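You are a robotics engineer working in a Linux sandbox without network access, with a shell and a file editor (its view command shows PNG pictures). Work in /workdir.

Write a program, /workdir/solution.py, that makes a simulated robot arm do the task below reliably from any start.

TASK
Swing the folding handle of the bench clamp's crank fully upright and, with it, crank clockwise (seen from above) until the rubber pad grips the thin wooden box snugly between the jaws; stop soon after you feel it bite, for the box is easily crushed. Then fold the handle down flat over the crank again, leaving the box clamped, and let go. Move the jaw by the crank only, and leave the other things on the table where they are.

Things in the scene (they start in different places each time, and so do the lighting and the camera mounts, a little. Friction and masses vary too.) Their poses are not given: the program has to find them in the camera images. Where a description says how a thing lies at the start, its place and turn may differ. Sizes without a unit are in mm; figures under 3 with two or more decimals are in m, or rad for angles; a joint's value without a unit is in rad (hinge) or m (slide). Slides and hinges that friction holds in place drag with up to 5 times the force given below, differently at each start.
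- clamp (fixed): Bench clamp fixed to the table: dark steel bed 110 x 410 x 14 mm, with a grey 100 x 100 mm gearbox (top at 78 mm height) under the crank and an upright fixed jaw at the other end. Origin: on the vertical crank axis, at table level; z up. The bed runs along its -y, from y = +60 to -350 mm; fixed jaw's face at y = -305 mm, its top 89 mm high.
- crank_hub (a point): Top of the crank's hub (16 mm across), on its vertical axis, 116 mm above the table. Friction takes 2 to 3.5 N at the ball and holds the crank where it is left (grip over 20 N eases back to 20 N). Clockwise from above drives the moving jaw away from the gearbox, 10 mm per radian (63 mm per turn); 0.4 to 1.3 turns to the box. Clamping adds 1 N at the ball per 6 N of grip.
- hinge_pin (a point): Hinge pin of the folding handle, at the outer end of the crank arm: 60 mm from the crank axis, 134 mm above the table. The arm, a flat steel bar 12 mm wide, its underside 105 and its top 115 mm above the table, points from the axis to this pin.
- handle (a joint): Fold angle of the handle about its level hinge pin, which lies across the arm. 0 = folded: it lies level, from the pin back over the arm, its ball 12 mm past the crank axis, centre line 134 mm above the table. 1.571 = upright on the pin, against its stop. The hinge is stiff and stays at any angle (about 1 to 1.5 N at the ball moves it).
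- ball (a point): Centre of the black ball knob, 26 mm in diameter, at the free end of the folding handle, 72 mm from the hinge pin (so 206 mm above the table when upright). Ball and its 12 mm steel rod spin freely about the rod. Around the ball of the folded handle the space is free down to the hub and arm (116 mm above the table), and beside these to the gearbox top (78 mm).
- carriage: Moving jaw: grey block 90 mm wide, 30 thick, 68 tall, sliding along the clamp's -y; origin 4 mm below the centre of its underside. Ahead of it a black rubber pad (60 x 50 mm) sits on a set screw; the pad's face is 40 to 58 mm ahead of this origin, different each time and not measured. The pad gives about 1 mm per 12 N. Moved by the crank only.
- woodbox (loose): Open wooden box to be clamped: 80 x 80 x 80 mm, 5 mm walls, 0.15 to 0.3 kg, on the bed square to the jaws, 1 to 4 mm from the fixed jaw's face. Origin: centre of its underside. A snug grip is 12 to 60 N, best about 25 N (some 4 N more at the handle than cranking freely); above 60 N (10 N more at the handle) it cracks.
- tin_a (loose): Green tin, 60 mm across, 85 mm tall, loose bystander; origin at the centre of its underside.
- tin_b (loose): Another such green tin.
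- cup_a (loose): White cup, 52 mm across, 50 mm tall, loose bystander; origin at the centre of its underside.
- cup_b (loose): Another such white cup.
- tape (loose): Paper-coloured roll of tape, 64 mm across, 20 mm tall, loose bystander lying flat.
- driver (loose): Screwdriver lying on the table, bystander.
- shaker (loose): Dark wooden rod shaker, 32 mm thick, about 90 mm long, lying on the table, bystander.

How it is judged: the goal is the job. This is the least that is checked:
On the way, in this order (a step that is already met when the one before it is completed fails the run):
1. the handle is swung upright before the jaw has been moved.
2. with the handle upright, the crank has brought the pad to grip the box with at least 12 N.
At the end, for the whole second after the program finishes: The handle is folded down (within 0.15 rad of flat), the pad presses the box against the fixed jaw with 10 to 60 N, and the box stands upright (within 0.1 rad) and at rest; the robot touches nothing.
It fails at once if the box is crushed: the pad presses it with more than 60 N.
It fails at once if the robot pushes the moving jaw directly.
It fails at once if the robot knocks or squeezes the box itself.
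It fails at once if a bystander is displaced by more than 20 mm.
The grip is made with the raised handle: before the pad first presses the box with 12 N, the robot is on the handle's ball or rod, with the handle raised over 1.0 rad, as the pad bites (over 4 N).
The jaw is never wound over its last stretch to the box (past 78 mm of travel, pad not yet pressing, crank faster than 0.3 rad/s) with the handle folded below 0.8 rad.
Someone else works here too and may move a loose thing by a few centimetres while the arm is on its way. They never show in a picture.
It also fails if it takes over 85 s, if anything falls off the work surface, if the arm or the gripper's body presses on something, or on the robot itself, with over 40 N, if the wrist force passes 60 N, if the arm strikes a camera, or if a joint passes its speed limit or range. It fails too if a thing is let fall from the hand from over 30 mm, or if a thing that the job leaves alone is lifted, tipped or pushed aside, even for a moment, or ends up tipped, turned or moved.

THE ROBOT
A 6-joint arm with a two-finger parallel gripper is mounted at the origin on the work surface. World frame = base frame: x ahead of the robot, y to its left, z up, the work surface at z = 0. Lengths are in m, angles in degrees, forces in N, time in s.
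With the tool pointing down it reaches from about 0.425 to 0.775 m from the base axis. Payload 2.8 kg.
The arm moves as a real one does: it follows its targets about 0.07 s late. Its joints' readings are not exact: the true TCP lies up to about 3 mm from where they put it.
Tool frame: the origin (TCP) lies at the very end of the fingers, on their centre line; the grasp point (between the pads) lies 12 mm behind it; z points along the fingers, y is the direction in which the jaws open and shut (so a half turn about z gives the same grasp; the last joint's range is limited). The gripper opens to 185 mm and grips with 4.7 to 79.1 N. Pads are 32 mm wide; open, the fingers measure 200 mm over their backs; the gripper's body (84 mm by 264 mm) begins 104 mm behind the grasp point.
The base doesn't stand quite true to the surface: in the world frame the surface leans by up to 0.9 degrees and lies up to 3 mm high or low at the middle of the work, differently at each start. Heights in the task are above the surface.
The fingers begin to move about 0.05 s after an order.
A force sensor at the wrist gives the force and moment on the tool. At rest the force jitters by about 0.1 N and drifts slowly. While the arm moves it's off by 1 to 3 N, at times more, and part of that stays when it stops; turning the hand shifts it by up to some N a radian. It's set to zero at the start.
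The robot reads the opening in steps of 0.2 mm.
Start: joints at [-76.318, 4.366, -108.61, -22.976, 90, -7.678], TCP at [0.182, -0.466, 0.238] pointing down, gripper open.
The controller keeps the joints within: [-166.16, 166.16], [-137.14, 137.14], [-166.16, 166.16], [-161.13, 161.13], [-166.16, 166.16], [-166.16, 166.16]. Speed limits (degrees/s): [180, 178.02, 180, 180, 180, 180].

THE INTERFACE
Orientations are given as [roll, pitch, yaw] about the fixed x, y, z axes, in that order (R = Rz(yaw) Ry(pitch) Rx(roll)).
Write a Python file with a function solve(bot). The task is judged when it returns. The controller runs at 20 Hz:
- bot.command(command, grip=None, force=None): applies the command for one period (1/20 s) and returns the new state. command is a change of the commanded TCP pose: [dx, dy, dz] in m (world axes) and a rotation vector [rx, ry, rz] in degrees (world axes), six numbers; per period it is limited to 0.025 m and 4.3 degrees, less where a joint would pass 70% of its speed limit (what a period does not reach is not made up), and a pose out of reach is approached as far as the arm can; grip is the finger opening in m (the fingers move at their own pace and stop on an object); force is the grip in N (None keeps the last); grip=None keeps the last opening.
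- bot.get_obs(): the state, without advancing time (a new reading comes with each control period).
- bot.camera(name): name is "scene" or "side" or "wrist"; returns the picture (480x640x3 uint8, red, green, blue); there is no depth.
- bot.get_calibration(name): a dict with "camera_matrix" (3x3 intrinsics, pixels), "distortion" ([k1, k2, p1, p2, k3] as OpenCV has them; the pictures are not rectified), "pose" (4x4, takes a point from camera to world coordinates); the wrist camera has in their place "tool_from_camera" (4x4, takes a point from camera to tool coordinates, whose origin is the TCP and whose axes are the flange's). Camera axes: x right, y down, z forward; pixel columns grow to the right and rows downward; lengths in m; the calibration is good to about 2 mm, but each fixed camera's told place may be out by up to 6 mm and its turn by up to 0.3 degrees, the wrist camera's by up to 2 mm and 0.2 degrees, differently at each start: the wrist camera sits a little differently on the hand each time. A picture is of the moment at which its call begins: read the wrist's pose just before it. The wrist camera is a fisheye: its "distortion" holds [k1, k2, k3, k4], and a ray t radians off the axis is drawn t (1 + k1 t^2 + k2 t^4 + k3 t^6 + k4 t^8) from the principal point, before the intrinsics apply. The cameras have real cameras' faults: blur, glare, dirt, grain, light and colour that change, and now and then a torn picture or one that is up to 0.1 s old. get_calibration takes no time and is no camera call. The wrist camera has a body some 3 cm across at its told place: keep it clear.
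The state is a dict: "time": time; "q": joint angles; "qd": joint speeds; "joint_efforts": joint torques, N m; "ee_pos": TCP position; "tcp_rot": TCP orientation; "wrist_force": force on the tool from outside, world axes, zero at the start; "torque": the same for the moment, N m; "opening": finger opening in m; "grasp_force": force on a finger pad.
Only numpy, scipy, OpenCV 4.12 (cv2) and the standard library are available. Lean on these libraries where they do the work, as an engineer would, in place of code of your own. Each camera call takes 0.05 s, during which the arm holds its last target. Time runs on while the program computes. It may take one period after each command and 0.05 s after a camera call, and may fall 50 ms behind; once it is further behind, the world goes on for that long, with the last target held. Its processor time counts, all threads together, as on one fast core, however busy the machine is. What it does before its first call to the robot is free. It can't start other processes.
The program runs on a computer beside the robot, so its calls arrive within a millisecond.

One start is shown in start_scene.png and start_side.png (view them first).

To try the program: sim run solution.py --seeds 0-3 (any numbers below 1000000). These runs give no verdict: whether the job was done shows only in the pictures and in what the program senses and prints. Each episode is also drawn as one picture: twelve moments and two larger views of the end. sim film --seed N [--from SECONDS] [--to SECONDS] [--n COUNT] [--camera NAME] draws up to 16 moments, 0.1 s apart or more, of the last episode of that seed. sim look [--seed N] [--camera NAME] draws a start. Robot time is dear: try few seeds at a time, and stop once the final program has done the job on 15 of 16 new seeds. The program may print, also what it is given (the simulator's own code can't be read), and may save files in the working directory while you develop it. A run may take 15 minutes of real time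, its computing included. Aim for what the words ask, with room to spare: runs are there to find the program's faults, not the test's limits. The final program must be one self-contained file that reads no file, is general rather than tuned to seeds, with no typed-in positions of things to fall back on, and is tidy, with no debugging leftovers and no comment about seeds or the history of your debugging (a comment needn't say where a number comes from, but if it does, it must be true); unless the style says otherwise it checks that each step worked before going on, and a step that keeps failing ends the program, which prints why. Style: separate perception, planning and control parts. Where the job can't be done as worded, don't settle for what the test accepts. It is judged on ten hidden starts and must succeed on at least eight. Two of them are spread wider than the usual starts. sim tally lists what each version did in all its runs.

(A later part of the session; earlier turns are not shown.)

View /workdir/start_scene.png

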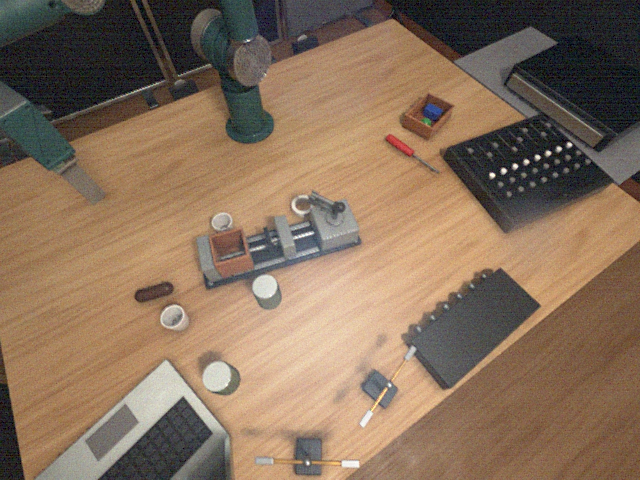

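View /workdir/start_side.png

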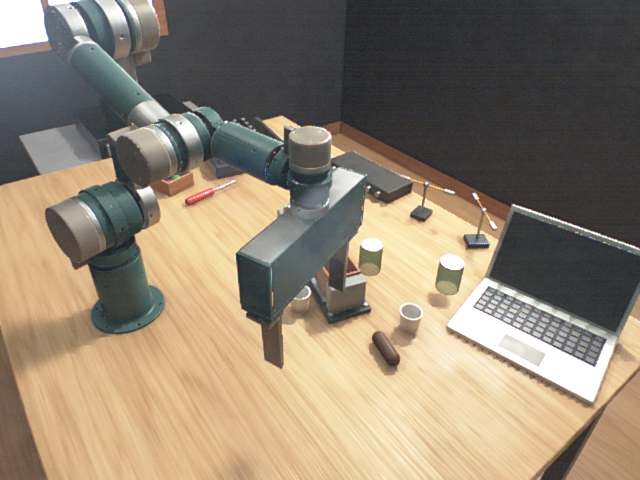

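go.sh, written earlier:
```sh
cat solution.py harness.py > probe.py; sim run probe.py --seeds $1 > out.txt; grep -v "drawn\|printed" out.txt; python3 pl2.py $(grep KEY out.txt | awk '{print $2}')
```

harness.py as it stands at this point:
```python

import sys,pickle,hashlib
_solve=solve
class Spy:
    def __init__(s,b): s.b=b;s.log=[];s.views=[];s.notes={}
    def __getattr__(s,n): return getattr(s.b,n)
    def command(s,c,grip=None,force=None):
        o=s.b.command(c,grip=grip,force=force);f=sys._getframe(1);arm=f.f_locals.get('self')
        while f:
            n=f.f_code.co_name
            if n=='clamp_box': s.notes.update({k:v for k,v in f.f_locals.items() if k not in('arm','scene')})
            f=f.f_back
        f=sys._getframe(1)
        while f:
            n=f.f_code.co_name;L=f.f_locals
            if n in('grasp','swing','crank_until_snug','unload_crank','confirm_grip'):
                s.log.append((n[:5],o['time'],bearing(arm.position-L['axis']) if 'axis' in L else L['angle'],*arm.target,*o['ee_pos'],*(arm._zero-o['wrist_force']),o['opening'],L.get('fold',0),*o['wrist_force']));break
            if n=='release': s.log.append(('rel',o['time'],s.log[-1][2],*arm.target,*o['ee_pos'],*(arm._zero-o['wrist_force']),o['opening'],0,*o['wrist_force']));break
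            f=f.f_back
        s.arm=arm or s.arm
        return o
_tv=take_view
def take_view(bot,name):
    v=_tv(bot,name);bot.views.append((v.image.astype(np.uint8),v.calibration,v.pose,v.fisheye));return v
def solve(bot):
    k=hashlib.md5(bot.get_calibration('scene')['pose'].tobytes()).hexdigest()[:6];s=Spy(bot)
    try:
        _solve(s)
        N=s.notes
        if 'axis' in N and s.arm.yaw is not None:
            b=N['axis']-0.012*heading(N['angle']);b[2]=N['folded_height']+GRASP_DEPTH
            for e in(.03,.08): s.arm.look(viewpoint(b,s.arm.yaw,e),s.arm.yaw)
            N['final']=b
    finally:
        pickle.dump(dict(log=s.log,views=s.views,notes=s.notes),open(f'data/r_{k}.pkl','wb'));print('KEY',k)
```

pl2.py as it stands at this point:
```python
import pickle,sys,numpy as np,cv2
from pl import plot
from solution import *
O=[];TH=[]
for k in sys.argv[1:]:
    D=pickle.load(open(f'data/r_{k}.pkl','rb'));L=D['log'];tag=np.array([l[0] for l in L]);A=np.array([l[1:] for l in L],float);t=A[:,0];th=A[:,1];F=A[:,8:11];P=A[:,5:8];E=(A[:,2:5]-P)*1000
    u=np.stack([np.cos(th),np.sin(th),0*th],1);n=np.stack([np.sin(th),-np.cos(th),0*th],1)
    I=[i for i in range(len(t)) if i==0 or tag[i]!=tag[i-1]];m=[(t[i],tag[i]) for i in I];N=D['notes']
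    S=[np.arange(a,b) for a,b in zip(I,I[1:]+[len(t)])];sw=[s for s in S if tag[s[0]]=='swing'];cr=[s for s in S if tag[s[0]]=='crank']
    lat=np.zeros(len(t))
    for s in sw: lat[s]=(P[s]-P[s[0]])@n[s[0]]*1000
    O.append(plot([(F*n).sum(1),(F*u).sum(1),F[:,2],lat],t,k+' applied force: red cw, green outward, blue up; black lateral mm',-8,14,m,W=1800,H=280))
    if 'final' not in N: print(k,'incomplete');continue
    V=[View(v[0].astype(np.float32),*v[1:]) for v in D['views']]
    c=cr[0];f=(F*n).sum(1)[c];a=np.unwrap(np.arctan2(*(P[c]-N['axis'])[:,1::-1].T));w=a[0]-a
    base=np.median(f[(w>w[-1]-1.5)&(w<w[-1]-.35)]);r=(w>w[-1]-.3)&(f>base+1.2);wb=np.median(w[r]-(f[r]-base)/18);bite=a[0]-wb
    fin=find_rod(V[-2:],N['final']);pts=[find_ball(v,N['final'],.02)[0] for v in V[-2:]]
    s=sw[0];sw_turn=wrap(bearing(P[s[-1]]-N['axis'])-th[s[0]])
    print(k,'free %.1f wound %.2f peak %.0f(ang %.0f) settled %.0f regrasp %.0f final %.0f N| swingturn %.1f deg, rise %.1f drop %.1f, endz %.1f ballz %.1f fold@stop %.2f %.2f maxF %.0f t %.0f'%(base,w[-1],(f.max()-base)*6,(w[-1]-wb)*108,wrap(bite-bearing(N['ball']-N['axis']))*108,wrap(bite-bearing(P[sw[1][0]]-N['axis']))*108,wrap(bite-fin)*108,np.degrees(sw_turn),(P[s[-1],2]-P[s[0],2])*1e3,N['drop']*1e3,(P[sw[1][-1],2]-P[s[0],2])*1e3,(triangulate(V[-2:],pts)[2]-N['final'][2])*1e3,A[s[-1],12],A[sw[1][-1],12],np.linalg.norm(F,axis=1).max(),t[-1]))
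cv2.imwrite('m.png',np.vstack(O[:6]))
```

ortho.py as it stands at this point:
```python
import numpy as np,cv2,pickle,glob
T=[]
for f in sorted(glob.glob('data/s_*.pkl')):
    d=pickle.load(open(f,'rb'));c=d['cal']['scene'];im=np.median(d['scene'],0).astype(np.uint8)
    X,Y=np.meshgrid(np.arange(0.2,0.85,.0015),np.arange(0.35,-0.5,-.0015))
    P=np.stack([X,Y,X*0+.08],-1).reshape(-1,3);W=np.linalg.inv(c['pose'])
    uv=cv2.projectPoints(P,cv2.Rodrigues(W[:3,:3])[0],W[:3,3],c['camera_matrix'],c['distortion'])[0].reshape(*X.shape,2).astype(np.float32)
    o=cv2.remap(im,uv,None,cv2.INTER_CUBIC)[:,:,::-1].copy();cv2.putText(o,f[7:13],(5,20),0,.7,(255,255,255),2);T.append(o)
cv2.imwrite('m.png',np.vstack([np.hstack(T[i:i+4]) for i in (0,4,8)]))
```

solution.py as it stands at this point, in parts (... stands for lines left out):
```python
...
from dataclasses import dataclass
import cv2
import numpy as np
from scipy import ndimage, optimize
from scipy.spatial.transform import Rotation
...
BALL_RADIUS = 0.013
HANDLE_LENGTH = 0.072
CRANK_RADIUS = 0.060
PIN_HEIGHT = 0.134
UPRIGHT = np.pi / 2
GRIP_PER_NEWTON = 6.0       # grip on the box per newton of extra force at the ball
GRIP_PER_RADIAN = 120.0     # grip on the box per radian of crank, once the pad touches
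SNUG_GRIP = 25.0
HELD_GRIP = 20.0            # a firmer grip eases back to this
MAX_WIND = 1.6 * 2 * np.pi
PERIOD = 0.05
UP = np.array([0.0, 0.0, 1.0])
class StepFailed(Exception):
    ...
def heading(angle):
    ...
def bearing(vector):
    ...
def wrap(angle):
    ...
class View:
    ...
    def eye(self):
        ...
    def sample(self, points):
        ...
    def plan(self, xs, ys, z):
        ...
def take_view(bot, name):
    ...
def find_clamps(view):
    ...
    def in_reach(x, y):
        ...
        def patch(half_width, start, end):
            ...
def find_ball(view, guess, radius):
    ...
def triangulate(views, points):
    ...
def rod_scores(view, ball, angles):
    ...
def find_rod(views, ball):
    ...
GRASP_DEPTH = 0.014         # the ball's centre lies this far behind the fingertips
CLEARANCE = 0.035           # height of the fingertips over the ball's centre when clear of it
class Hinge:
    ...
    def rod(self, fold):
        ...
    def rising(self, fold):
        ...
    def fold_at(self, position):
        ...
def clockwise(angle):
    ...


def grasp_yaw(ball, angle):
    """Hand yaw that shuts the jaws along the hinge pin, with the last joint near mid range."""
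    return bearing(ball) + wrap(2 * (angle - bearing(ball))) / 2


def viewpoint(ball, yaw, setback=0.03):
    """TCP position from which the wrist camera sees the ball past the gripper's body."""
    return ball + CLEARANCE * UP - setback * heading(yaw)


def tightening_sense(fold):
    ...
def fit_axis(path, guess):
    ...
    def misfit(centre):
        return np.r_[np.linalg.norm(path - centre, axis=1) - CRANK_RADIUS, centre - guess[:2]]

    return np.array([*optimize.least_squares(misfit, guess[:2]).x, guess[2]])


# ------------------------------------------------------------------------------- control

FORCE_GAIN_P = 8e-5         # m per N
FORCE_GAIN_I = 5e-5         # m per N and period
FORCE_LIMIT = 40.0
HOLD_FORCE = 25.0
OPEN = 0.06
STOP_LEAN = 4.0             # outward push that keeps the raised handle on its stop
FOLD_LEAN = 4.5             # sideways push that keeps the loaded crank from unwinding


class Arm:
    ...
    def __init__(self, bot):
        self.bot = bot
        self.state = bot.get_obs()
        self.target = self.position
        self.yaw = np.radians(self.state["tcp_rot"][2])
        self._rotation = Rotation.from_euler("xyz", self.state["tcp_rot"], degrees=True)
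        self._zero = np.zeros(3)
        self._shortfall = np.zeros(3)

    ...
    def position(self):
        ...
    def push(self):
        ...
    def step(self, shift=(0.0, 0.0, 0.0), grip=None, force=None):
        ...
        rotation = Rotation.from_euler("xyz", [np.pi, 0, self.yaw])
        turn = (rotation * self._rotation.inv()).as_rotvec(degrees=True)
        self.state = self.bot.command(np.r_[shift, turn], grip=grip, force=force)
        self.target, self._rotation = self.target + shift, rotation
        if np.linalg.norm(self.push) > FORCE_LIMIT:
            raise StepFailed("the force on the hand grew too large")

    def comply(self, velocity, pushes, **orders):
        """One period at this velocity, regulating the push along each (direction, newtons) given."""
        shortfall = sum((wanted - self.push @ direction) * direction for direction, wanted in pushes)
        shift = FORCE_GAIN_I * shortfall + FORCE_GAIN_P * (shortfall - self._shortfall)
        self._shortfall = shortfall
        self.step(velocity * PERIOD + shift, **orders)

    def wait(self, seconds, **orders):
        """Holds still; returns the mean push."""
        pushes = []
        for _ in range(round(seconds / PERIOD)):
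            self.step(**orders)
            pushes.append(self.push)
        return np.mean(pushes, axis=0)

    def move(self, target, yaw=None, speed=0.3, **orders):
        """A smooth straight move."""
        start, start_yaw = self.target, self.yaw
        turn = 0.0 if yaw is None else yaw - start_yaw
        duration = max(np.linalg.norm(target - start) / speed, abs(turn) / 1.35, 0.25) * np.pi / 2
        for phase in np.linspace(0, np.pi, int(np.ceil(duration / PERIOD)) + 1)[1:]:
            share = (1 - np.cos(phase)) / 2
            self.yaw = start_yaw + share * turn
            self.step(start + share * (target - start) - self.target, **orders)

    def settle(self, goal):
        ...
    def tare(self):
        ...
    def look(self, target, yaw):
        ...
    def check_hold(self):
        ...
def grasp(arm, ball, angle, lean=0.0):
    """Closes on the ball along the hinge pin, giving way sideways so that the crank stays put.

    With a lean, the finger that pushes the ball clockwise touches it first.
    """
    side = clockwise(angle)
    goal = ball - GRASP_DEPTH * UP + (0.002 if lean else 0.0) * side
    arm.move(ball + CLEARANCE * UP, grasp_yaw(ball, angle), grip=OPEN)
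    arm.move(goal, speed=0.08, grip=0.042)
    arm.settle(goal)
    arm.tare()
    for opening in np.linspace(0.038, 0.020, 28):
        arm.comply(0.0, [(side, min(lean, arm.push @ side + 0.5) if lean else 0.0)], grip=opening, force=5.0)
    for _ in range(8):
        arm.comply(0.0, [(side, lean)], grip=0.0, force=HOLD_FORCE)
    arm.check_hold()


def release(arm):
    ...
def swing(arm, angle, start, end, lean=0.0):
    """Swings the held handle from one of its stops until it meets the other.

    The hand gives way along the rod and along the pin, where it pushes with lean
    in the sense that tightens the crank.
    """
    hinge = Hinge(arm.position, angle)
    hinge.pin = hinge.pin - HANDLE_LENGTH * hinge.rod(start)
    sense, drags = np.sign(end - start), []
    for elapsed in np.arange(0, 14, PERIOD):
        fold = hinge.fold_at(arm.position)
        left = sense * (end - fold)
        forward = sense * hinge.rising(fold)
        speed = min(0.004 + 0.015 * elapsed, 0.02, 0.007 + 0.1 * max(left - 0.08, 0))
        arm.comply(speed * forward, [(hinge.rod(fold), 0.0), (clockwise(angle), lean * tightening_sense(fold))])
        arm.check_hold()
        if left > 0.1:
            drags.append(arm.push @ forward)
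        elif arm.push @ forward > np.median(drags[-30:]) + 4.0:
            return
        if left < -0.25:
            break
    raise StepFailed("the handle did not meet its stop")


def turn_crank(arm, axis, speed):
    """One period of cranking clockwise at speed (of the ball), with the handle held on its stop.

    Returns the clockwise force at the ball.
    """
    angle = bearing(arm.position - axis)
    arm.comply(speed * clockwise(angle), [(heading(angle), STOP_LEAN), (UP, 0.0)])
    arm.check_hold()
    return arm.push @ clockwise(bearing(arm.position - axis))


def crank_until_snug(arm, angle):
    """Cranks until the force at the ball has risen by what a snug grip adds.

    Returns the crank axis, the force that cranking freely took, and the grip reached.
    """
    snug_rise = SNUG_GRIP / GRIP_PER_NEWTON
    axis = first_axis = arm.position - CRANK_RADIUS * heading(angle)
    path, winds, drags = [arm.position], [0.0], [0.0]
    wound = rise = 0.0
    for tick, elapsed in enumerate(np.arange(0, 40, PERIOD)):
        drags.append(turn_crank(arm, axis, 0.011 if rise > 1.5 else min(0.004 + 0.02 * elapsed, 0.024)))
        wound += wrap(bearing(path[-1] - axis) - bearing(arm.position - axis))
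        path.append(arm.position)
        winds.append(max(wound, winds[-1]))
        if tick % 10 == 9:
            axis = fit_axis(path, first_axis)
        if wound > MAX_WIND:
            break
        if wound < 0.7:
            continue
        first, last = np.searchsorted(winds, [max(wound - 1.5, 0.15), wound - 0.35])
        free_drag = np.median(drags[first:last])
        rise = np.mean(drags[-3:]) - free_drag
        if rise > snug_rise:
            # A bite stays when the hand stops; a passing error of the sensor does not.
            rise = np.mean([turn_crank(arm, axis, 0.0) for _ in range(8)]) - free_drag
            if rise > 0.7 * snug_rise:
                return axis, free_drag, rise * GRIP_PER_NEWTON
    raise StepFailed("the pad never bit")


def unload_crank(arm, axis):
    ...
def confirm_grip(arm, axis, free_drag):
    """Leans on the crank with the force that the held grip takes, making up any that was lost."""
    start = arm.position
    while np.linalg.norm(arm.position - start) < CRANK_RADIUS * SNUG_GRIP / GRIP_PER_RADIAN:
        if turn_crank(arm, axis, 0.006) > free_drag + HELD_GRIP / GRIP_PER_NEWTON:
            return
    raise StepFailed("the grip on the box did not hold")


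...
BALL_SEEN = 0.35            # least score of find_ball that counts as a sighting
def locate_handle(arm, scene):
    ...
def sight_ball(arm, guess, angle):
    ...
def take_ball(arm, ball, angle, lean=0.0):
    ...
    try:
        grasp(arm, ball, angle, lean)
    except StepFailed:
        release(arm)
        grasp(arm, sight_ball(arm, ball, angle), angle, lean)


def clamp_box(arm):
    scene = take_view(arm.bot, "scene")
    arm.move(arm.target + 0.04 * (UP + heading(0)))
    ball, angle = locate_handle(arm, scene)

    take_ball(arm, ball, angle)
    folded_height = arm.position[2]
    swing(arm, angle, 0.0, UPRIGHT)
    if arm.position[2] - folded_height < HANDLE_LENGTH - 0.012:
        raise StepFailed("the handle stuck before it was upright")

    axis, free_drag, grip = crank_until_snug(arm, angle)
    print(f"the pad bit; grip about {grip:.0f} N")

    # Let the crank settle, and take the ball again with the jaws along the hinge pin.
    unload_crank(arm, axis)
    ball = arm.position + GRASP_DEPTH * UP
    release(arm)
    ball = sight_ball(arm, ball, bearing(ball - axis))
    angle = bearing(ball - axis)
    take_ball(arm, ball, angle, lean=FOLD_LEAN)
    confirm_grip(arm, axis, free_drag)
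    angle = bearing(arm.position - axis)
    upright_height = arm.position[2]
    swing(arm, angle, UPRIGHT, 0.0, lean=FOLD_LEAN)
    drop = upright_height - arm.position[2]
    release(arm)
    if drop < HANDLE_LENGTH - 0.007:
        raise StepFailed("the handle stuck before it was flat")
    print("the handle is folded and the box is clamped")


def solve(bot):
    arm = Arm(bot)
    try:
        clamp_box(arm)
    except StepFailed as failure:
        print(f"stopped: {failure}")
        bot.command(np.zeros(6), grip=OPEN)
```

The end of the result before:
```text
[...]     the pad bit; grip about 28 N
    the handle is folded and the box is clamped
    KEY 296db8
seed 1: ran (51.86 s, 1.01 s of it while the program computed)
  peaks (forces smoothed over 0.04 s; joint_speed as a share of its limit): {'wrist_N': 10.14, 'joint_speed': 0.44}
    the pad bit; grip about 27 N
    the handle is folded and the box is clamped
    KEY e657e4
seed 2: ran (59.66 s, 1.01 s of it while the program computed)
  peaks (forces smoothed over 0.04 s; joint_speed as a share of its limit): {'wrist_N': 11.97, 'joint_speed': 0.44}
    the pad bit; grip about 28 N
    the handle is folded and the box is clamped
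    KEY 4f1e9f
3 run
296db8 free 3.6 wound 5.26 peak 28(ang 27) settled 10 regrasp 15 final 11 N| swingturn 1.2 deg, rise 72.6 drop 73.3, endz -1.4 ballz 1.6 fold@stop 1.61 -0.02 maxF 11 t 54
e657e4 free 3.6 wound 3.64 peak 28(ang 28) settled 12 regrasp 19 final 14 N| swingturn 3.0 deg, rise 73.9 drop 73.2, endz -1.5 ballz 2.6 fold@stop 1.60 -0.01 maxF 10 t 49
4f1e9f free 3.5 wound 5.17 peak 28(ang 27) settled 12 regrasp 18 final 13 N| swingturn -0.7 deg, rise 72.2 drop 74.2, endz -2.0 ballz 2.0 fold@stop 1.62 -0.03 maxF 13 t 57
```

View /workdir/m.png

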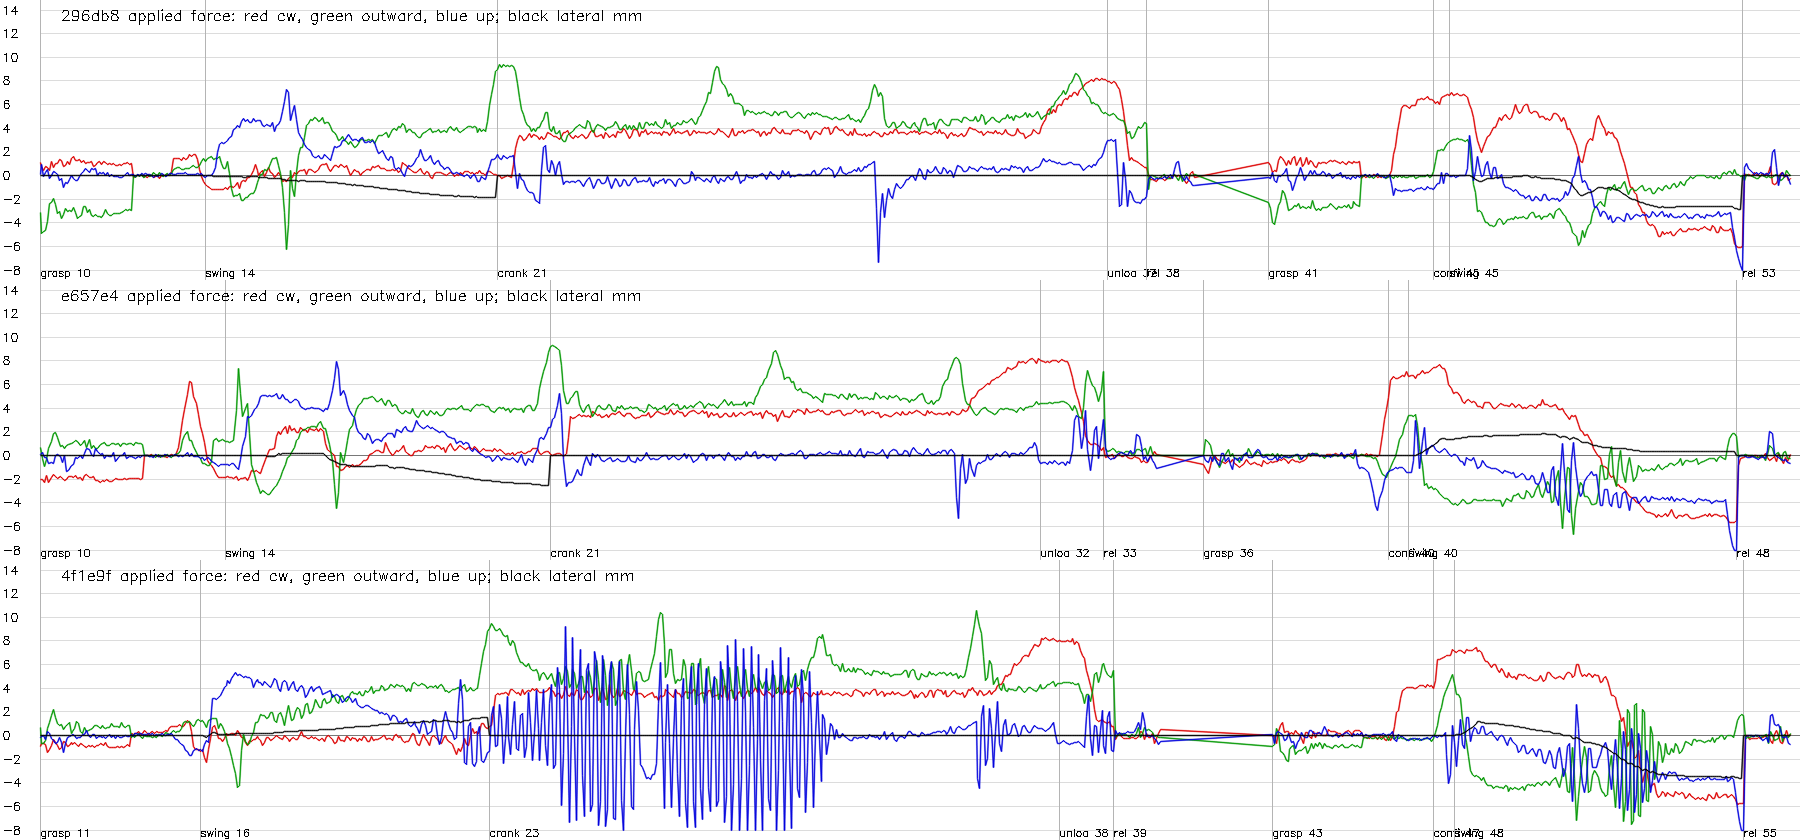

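```bash
cd /workdir; python3 - <<'E'
s=open('solution.py').read()
s=s.replace('''FORCE_GAIN_P = 8e-5         # m per N
FORCE_GAIN_I = 5e-5         # m per N and period
''','''# Force loop gains (proportional in m per N, integral in m per N and period).
# The handle is much stiffer along its rod than across it.
ALONG_ROD = (2e-5, 2e-5)
ACROSS_ROD = (6e-5, 4.5e-5)
''')
a=s.index('    def comply');b=s.index('    def wait')
s=s[:a]+'''    def comply(self, velocity, pushes, **orders):
        """One period at this velocity, regulating each (direction, push wanted, gains) given."""
        shift = velocity * PERIOD
        change = self.push - self._last_push
        self._last_push = self.push
        for direction, wanted, (proportional, integral) in pushes:
            shortfall = wanted - self.push @ direction
            shift = shift + (integral * shortfall - proportional * change @ direction) * direction
        self.step(shift, **orders)

'''+s[b:]
s=s.replace('self._shortfall','self._last_push')
s=s.replace('''        arm.comply(0.0, [(side, min(lean, arm.push @ side + 0.5) if lean else 0.0)], grip=opening, force=5.0)''','''        wanted = np.clip(arm.push @ side, 0.0, lean)
        arm.comply(0.0, [(side, wanted, ACROSS_ROD)], grip=opening, force=5.0)''')
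s=s.replace('[(side, lean)]','[(side, lean, ACROSS_ROD)]')
s=s.replace('[(hinge.rod(fold), 0.0), (clockwise(angle), lean * tightening_sense(fold))])','[(hinge.rod(fold), 0.0, ALONG_ROD),\n                                     (clockwise(angle), lean * tightening_sense(fold), ACROSS_ROD)])')
s=s.replace('[(heading(angle), STOP_LEAN), (UP, 0.0)]','[(heading(angle), STOP_LEAN, ACROSS_ROD), (UP, 0.0, ALONG_ROD)]')
open('solution.py','w').write(s)
h=open('harness.py').read()
h=h.replace("'confirm_grip')","'confirm_grip','probe_grip')").replace("            N['final']=b\n","""            N['final']=b
            if PROBE:
                arm=s.arm;an=N['angle'];b=sight_ball(arm,b,an);s.views.pop();grasp(arm,b,an);swing(arm,an,0,UPRIGHT,3.0);probe_grip(arm,N['axis'])
""")
h+='''
PROBE=True
def probe_grip(arm,axis):
    for _ in range(150):
        if turn_crank(arm,axis,.004)>8.5:break
'''
open('harness.py','w').write(h)
E
cat > pl3.py <<'E'
import pickle,sys,numpy as np,cv2
from solution import *
O=[]
for k in sys.argv[1:]:
    D=pickle.load(open(f'data/r_{k}.pkl','rb'));L=D['log'];N=D['notes'];tag=np.array([l[0] for l in L]);A=np.array([l[1:] for l in L],float);F=A[:,8:11];P=A[:,5:8]
    a=np.arctan2(*(P-N['axis'])[:,1::-1].T);n=np.stack([np.sin(a),-np.cos(a),0*a],1);f=(F*n).sum(1);i0=np.where(tag=='unloa')[0][0];w=wrap(a[i0]-a)*60
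    im=np.full((400,600,3),255,np.uint8)
    for y in range(0,10):cv2.line(im,(0,380-y*38),(600,380-y*38),(220,)*3);cv2.putText(im,str(y),(0,380-y*38),0,.4,(0,0,0))
    for x in range(-25,6,5):cv2.line(im,(450+x*18,0),(450+x*18,400),(220,)*3);cv2.putText(im,str(x),(450+x*18,398),0,.4,(0,0,0))
    for i in range(i0-90,len(L)):
        c={'crank':(0,0,0),'unloa':(200,0,0),'grasp':(0,160,0),'confi':(0,160,255),'probe':(0,0,255)}.get(tag[i])
        if c and P[i,2]>.17: cv2.circle(im,(int(450+w[i]*18),int(380-f[i]*38)),2,c,-1)
    cv2.putText(im,k,(30,20),0,.5,(0,0,0));O.append(im)
while len(O)%3:O.append(O[0]*0)
cv2.imwrite('m2.png',np.vstack([np.hstack(O[i:i+3]) for i in range(0,len(O),3)]))
E
echo 'python3 pl3.py $(grep KEY out.txt | cut -c9-)' >> go.sh; bash go.sh 0,2,3
```

View /workdir/m.png

View /workdir/m2.png

```text
seed 0: ran (72.16 s, 1.01 s of it while the program computed)
  peaks (forces smoothed over 0.04 s; joint_speed as a share of its limit): {'wrist_N': 12.75, 'joint_speed': 0.44}
    the pad bit; grip about 28 N
    the handle is folded and the box is clamped
    KEY 296db8
seed 2: ran (73.71 s, 1.01 s of it while the program computed)
  peaks (forces smoothed over 0.04 s; joint_speed as a share of its limit): {'wrist_N': 11.96, 'joint_speed': 0.44}
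    the pad bit; grip about 26 N
    the handle is folded and the box is clamped
    KEY 4f1e9f
seed 3: ran (67.64 s, 0.99 s of it while the program computed)
  peaks (forces smoothed over 0.04 s; joint_speed as a share of its limit): {'wrist_N': 11.68, 'joint_speed': 0.44}
    the pad bit; grip about 25 N
    the handle is folded and the box is clamped
    KEY a20218
3 run
296db8 free 3.6 wound 5.27 peak 28(ang 28) settled 9 regrasp 15 final 13 N| swingturn 1.1 deg, rise 72.6 drop 73.3, endz -1.4 ballz 2.6 fold@stop 1.60 -0.02 maxF 13 t 71
4f1e9f free 3.6 wound 5.15 peak 27(ang 26) settled 12 regrasp 17 final 13 N| swingturn -0.6 deg, rise 72.3 drop 74.0, endz -1.4 ballz 2.7 fold@stop 1.62 -0.02 maxF 13 t 72
a20218 free 3.5 wound 4.07 peak 26(ang 27) settled 15 regrasp 19 final 14 N| swingturn 1.6 deg, rise 71.9 drop 74.6, endz -1.9 ballz -1.3 fold@stop 1.62 -0.03 maxF 12 t 66
```

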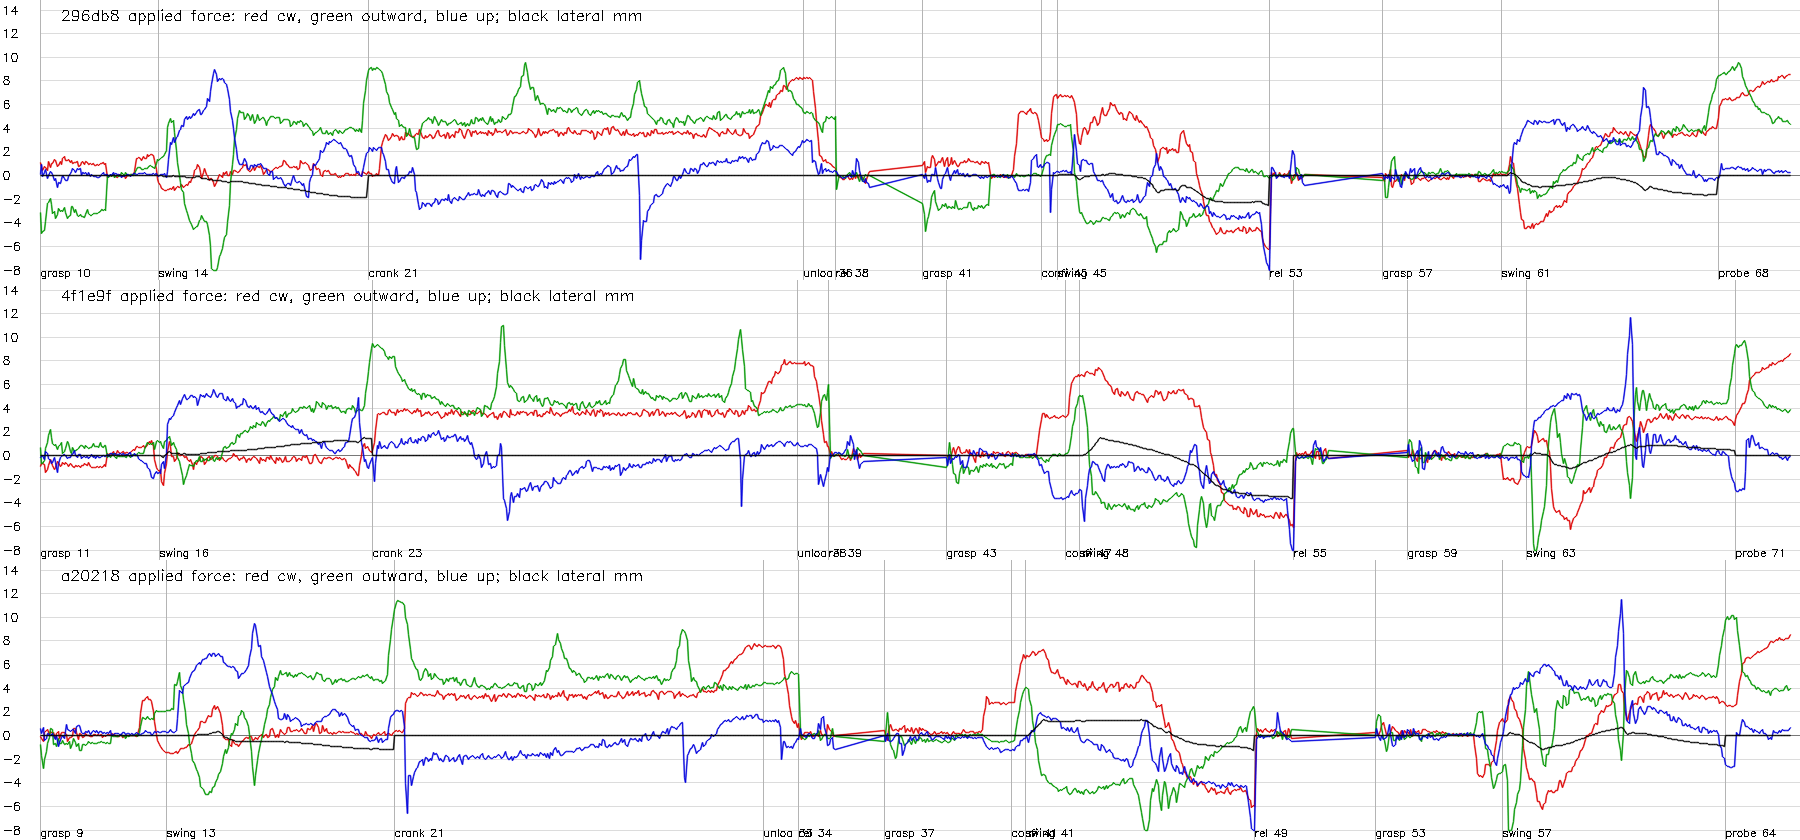

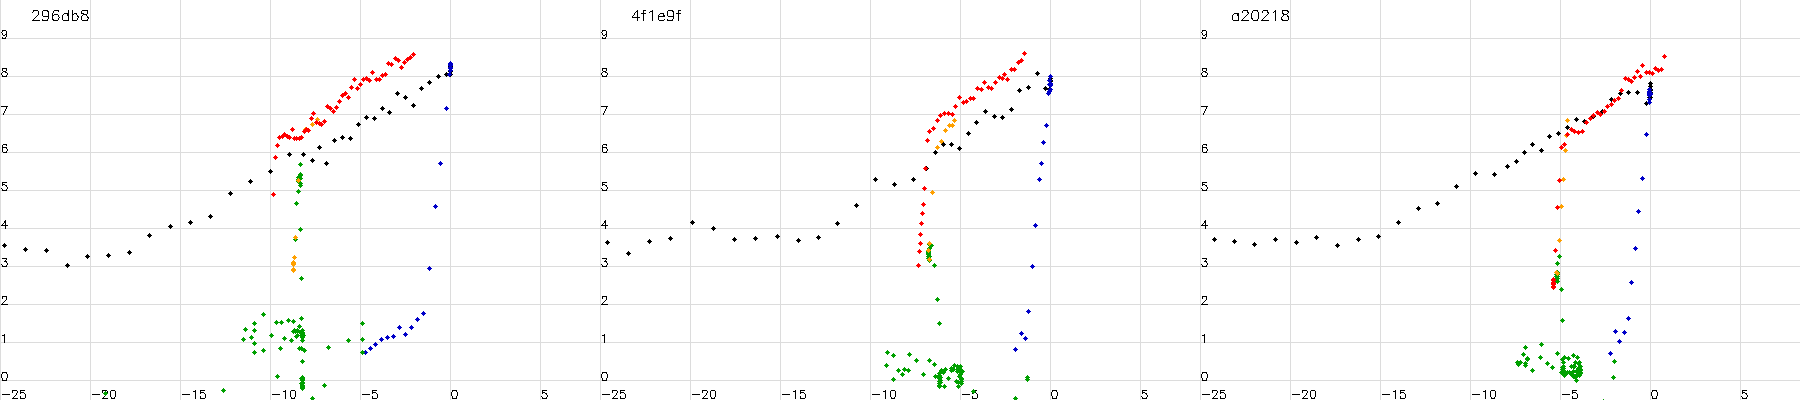

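```bash
cd /workdir; python3 - <<'E'
s=open('solution.py').read()
def rep(a,b):
    global s
    assert a in s,a
    s=s.replace(a,b)
rep('''def viewpoint(''','''def arc_between(start, end, share):
    """A point on the way from start to end, going round the robot's base instead of across it."""
    radius, angle, height = (
        a + share * (b - a) for a, b in (
            (np.hypot(*start[:2]), np.hypot(*end[:2])), (bearing(start), bearing(end)), (start[2], end[2])))
    return radius * heading(angle) + height * UP


def viewpoint(''')
rep('"""A smooth straight move."""','"""A smooth move through free space."""')
rep('start + share * (target - start) - self.target','arc_between(start, target, share) - self.target')
rep('''    arm.move(arm.target + 0.04 * (UP + heading(0)))
''','')
rep('if left > 0.1:','if left > 0.06:')
rep('def crank_until_snug(arm, angle):','def crank_until_snug(arm, angle, free_drag):')
rep('''    Returns the crank axis, the force that cranking freely took, and the grip reached.
''','''    free_drag, the force that cranking freely takes, serves until the turn is long enough
    to measure it. Returns the crank axis, the measured free_drag and the grip reached.
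''')
rep('''        if wound < 0.7:
            continue
        first, last = np.searchsorted(winds, [max(wound - 1.5, 0.15), wound - 0.35])
        free_drag = np.median(drags[first:last])
''','''        if wound > 0.7:
            first, last = np.searchsorted(winds, [max(wound - 1.5, 0.15), wound - 0.35])
            free_drag = np.median(drags[first:last])
''')
rep('''    """Leans on the crank with the force that the held grip takes, making up any that was lost."""''','''    """Whether the crank resists with the force of the held grip; makes up any little that was lost."""''')
rep('''    while np.linalg.norm(arm.position - start) < CRANK_RADIUS * SNUG_GRIP / GRIP_PER_RADIAN:
        if turn_crank(arm, axis, 0.006) > free_drag + HELD_GRIP / GRIP_PER_NEWTON:
            return
    raise StepFailed("the grip on the box did not hold")
''','''    for _ in range(80):
        if turn_crank(arm, axis, 0.006) > free_drag + HELD_GRIP / GRIP_PER_NEWTON:
            return True
        if np.linalg.norm(arm.position - start) > CRANK_RADIUS * HELD_GRIP / GRIP_PER_RADIAN:
            break
    return False
''')
a=s.index('def clamp_box');b=s.index('def solve')
s=s[:a]+'''def raise_handle(arm, ball, angle):
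    take_ball(arm, ball, angle)
    height = arm.position[2]
    swing(arm, angle, 0.0, UPRIGHT)
    if arm.position[2] - height < HANDLE_LENGTH - 0.012:
        raise StepFailed("the handle stuck before it was upright")


def tighten(arm, angle):
    """Cranks until the box is gripped. Ends holding the ball for the fold; returns the arm's direction."""
    free_drag = np.inf
    for _ in range(2):
        axis, free_drag, grip = crank_until_snug(arm, angle, free_drag)
        print(f"the pad bit; grip about {grip:.0f} N")
        unload_crank(arm, axis)

        # Taking the ball anew turns the jaws along the hinge pin and gives a fresh force zero.
        ball = arm.position + GRASP_DEPTH * UP
        release(arm)
        ball = sight_ball(arm, ball, bearing(ball - axis))
        take_ball(arm, ball, bearing(ball - axis), FOLD_LEAN)
        gripped = confirm_grip(arm, axis, free_drag)
        angle = bearing(arm.position - axis)
        if gripped:
            return angle
    raise StepFailed("the grip on the box did not hold")


def fold_handle(arm, angle):
    height = arm.position[2]
    swing(arm, angle, UPRIGHT, 0.0, FOLD_LEAN)
    if height - arm.position[2] < HANDLE_LENGTH - 0.007:
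        raise StepFailed("the handle stuck before it was flat")
    release(arm)


'''+'''def solve(bot):
    arm = Arm(bot)
    try:
        ball, angle = locate_handle(arm, take_view(bot, "scene"))
        raise_handle(arm, ball, angle)
        angle = tighten(arm, angle)
        fold_handle(arm, angle)
        print("the box is clamped and the handle is folded")
    except StepFailed as failure:
        print(f"stopped: {failure}")
        bot.command(np.zeros(6), grip=OPEN)
'''
open('solution.py','w').write(s)
h=open('harness.py').read()
h=h.replace("if n=='clamp_box': s.notes.update({k:v for k,v in f.f_locals.items() if k not in('arm','scene')})","""if n in('tighten','fold_handle'): s.notes.update({k:v for k,v in f.f_locals.items() if k!='arm'})
            if n=='raise_handle' and 'height' in f.f_locals: s.notes['folded_height']=f.f_locals['height']""").replace("PROBE=True","PROBE=False")
open('harness.py','w').write(h)
p=open('pl2.py').read().replace("N['drop']*1e3","(P[sw[1][0],2]-P[sw[1][-1],2])*1e3");open('pl2.py','w').write(p)
E
cat > snap.py <<'E'
import numpy as np, pickle, hashlib
def solve(bot):
    cal={n:bot.get_calibration(n) for n in ("scene","side","wrist")}
    ims=[bot.camera("scene") for _ in range(3)]
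    k=hashlib.md5(cal['scene']['pose'].tobytes()).hexdigest()[:6]
    pickle.dump(dict(cal=cal,scene=ims),open(f"data/s_{k}.pkl","wb")); print('KEY',k)
E
sim run snap.py --seeds 12-47 | grep "KEY\|^seed.*ran" | paste - - | awk '{print $2,$NF}' > keys.txt
cat > t4.py <<'E'
from solution import *
import pickle,glob
K=dict(l.split()[::-1] for l in open('keys.txt'));T=[]
for f in sorted(glob.glob('data/s_*.pkl')):
    d=pickle.load(open(f,'rb'));c=d['cal']['scene'];v=View(np.median(d['scene'],0).astype(np.float32),c,c['pose'],False)
    p=find_clamps(v)[0];b,s=find_ball(v,p,.035);a=find_rod([v],b)
    o=np.clip(v.plan(p[0]+np.arange(-100,100)*.001,p[1]-np.arange(-100,100)*.001,.134),0,255)[:,:,::-1].astype(np.uint8).copy()
    q=lambda x:(int(100+(x[0]-p[0])*1e3),int(100-(x[1]-p[1])*1e3))
    cv2.circle(o,q(b),13,(0,255,0));cv2.circle(o,q(b+.072*heading(a)),3,(0,0,255),-1);cv2.putText(o,'%s %.2f r%.2f'%(K.get(f[7:13],''),s,np.hypot(*p[:2])),(2,14),0,.5,(255,0,0),1);T.append(o)
cv2.imwrite('m.png',np.vstack([np.hstack(T[i:i+8]) for i in range(0,48,8)]))
E
python3 t4.py
```

View /workdir/m.png

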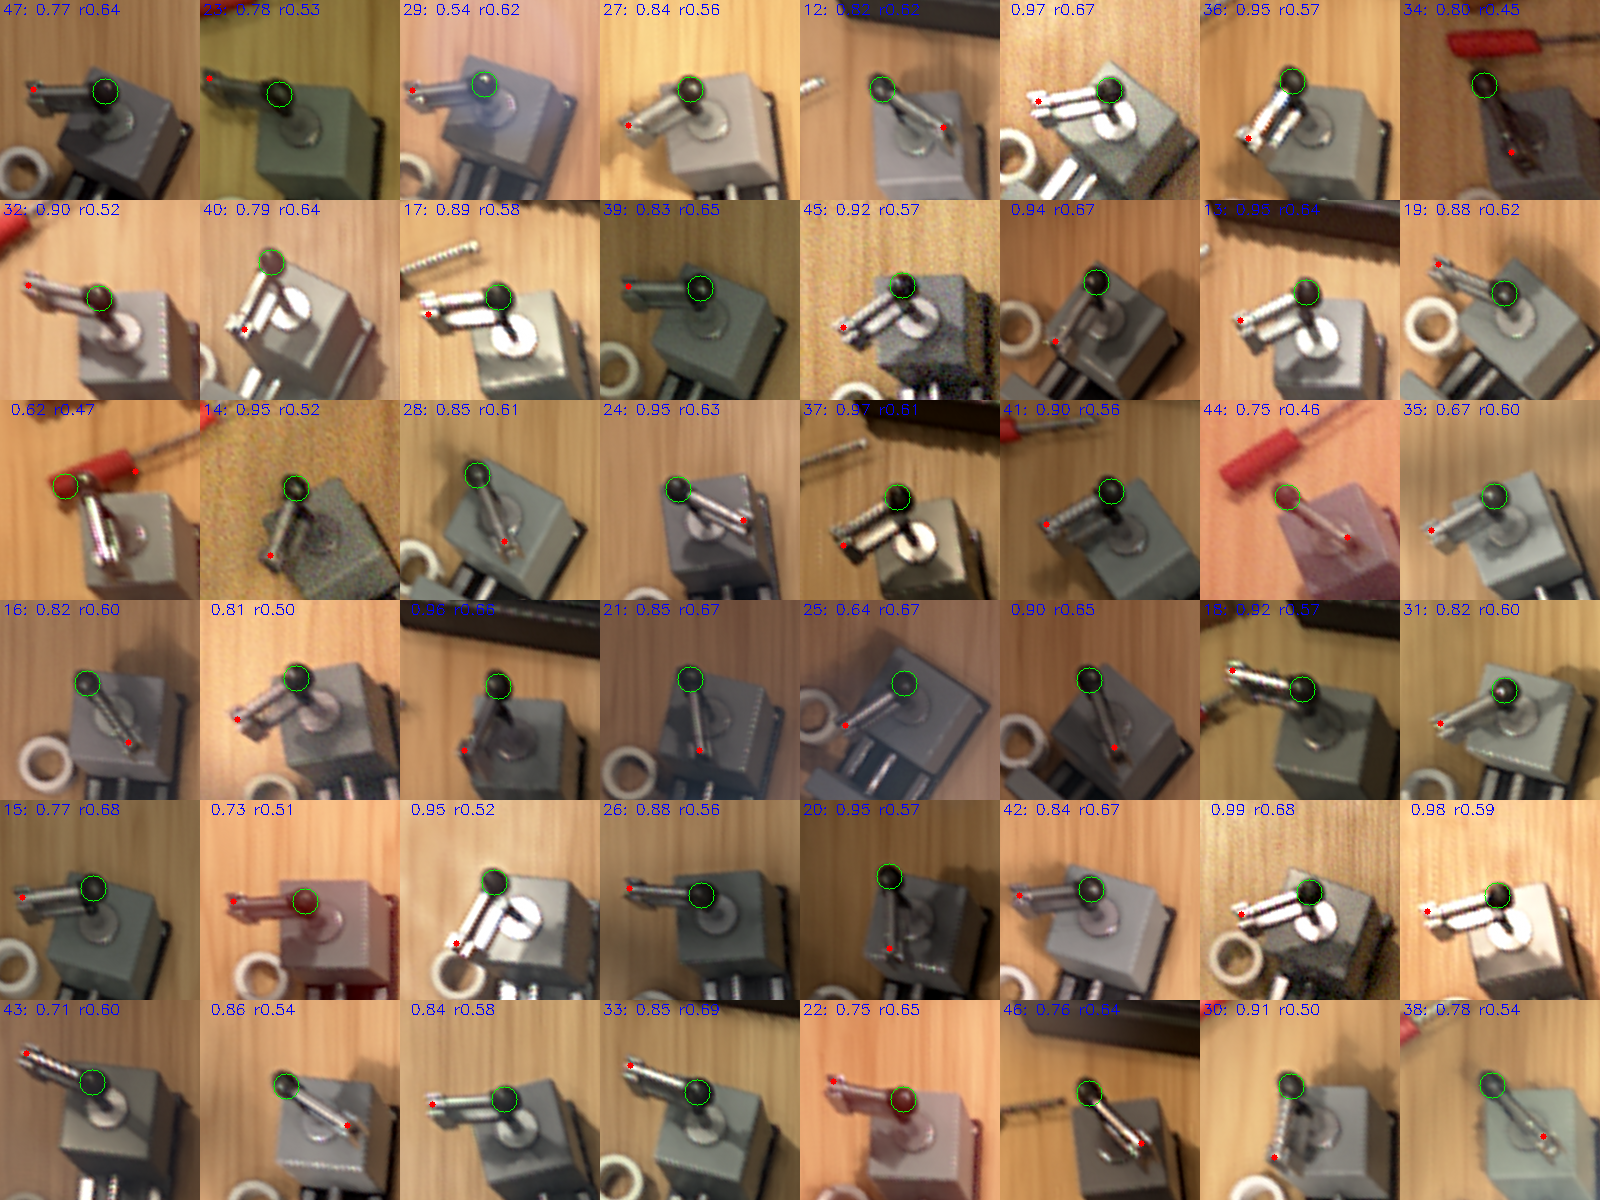

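```bash
cd /workdir; bash go.sh 34,25,44,29,33
```

View /workdir/m.png

```text
seed 34: ran (60.87 s, 1.02 s of it while the program computed)
  peaks (forces smoothed over 0.04 s; joint_speed as a share of its limit): {'wrist_N': 15.47, 'joint_speed': 0.44}
    the pad bit; grip about 26 N
    the box is clamped and the handle is folded
    KEY 2ad0c9
seed 25: ran (57.31 s, 1.01 s of it while the program computed)
  peaks (forces smoothed over 0.04 s; joint_speed as a share of its limit): {'wrist_N': 11.57, 'joint_speed': 0.43}
    the pad bit; grip about 28 N
    the box is clamped and the handle is folded
    KEY 930db9
seed 44: ran (58.02 s, 0.97 s of it while the program computed)
  peaks (forces smoothed over 0.04 s; joint_speed as a share of its limit): {'wrist_N': 11.33, 'joint_speed': 0.41}
    the pad bit; grip about 25 N
    the box is clamped and the handle is folded
    KEY 70f37a
seed 29: ran (52.3 s, 0.95 s of it while the program computed)
  peaks (forces smoothed over 0.04 s; joint_speed as a share of its limit): {'wrist_N': 11.4, 'joint_speed': 0.44}
    the pad bit; grip about 26 N
    the box is clamped and the handle is folded
    KEY 0d47a9
seed 33: ran (54.1 s, 1.05 s of it while the program computed)
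  peaks (forces smoothed over 0.04 s; joint_speed as a share of its limit): {'wrist_N': 11.96, 'joint_speed': 0.43}
    the pad bit; grip about 26 N
    the box is clamped and the handle is folded
    KEY eec319
5 run
2ad0c9 free 3.4 wound 5.61 peak 26(ang 26) settled 11 regrasp 15 final 15 N| swingturn -0.5 deg, rise 72.7 drop 74.1, endz -1.7 ballz -0.1 fold@stop 1.62 -0.02 maxF 17 t 58
930db9 free 3.4 wound 5.16 peak 29(ang 28) settled 10 regrasp 15 final 10 N| swingturn -1.9 deg, rise 73.5 drop 73.9, endz -1.3 ballz -0.8 fold@stop 1.59 -0.02 maxF 12 t 54
70f37a free 3.7 wound 6.61 peak 26(ang 27) settled 14 regrasp 20 final 15 N| swingturn -1.0 deg, rise 74.2 drop 75.2, endz -1.2 ballz -5.2 fold@stop 1.60 -0.04 maxF 12 t 55
0d47a9 free 3.7 wound 3.79 peak 27(ang 27) settled 13 regrasp 18 final 11 N| swingturn 1.9 deg, rise 72.8 drop 74.2, endz -1.5 ballz -0.6 fold@stop 1.60 -0.03 maxF 12 t 49
eec319 free 3.4 wound 4.27 peak 26(ang 26) settled 21 regrasp 26 final 15 N| swingturn 2.3 deg, rise 74.0 drop 73.3, endz -0.2 ballz 1.4 fold@stop 1.58 -0.02 maxF 12 t 51
```

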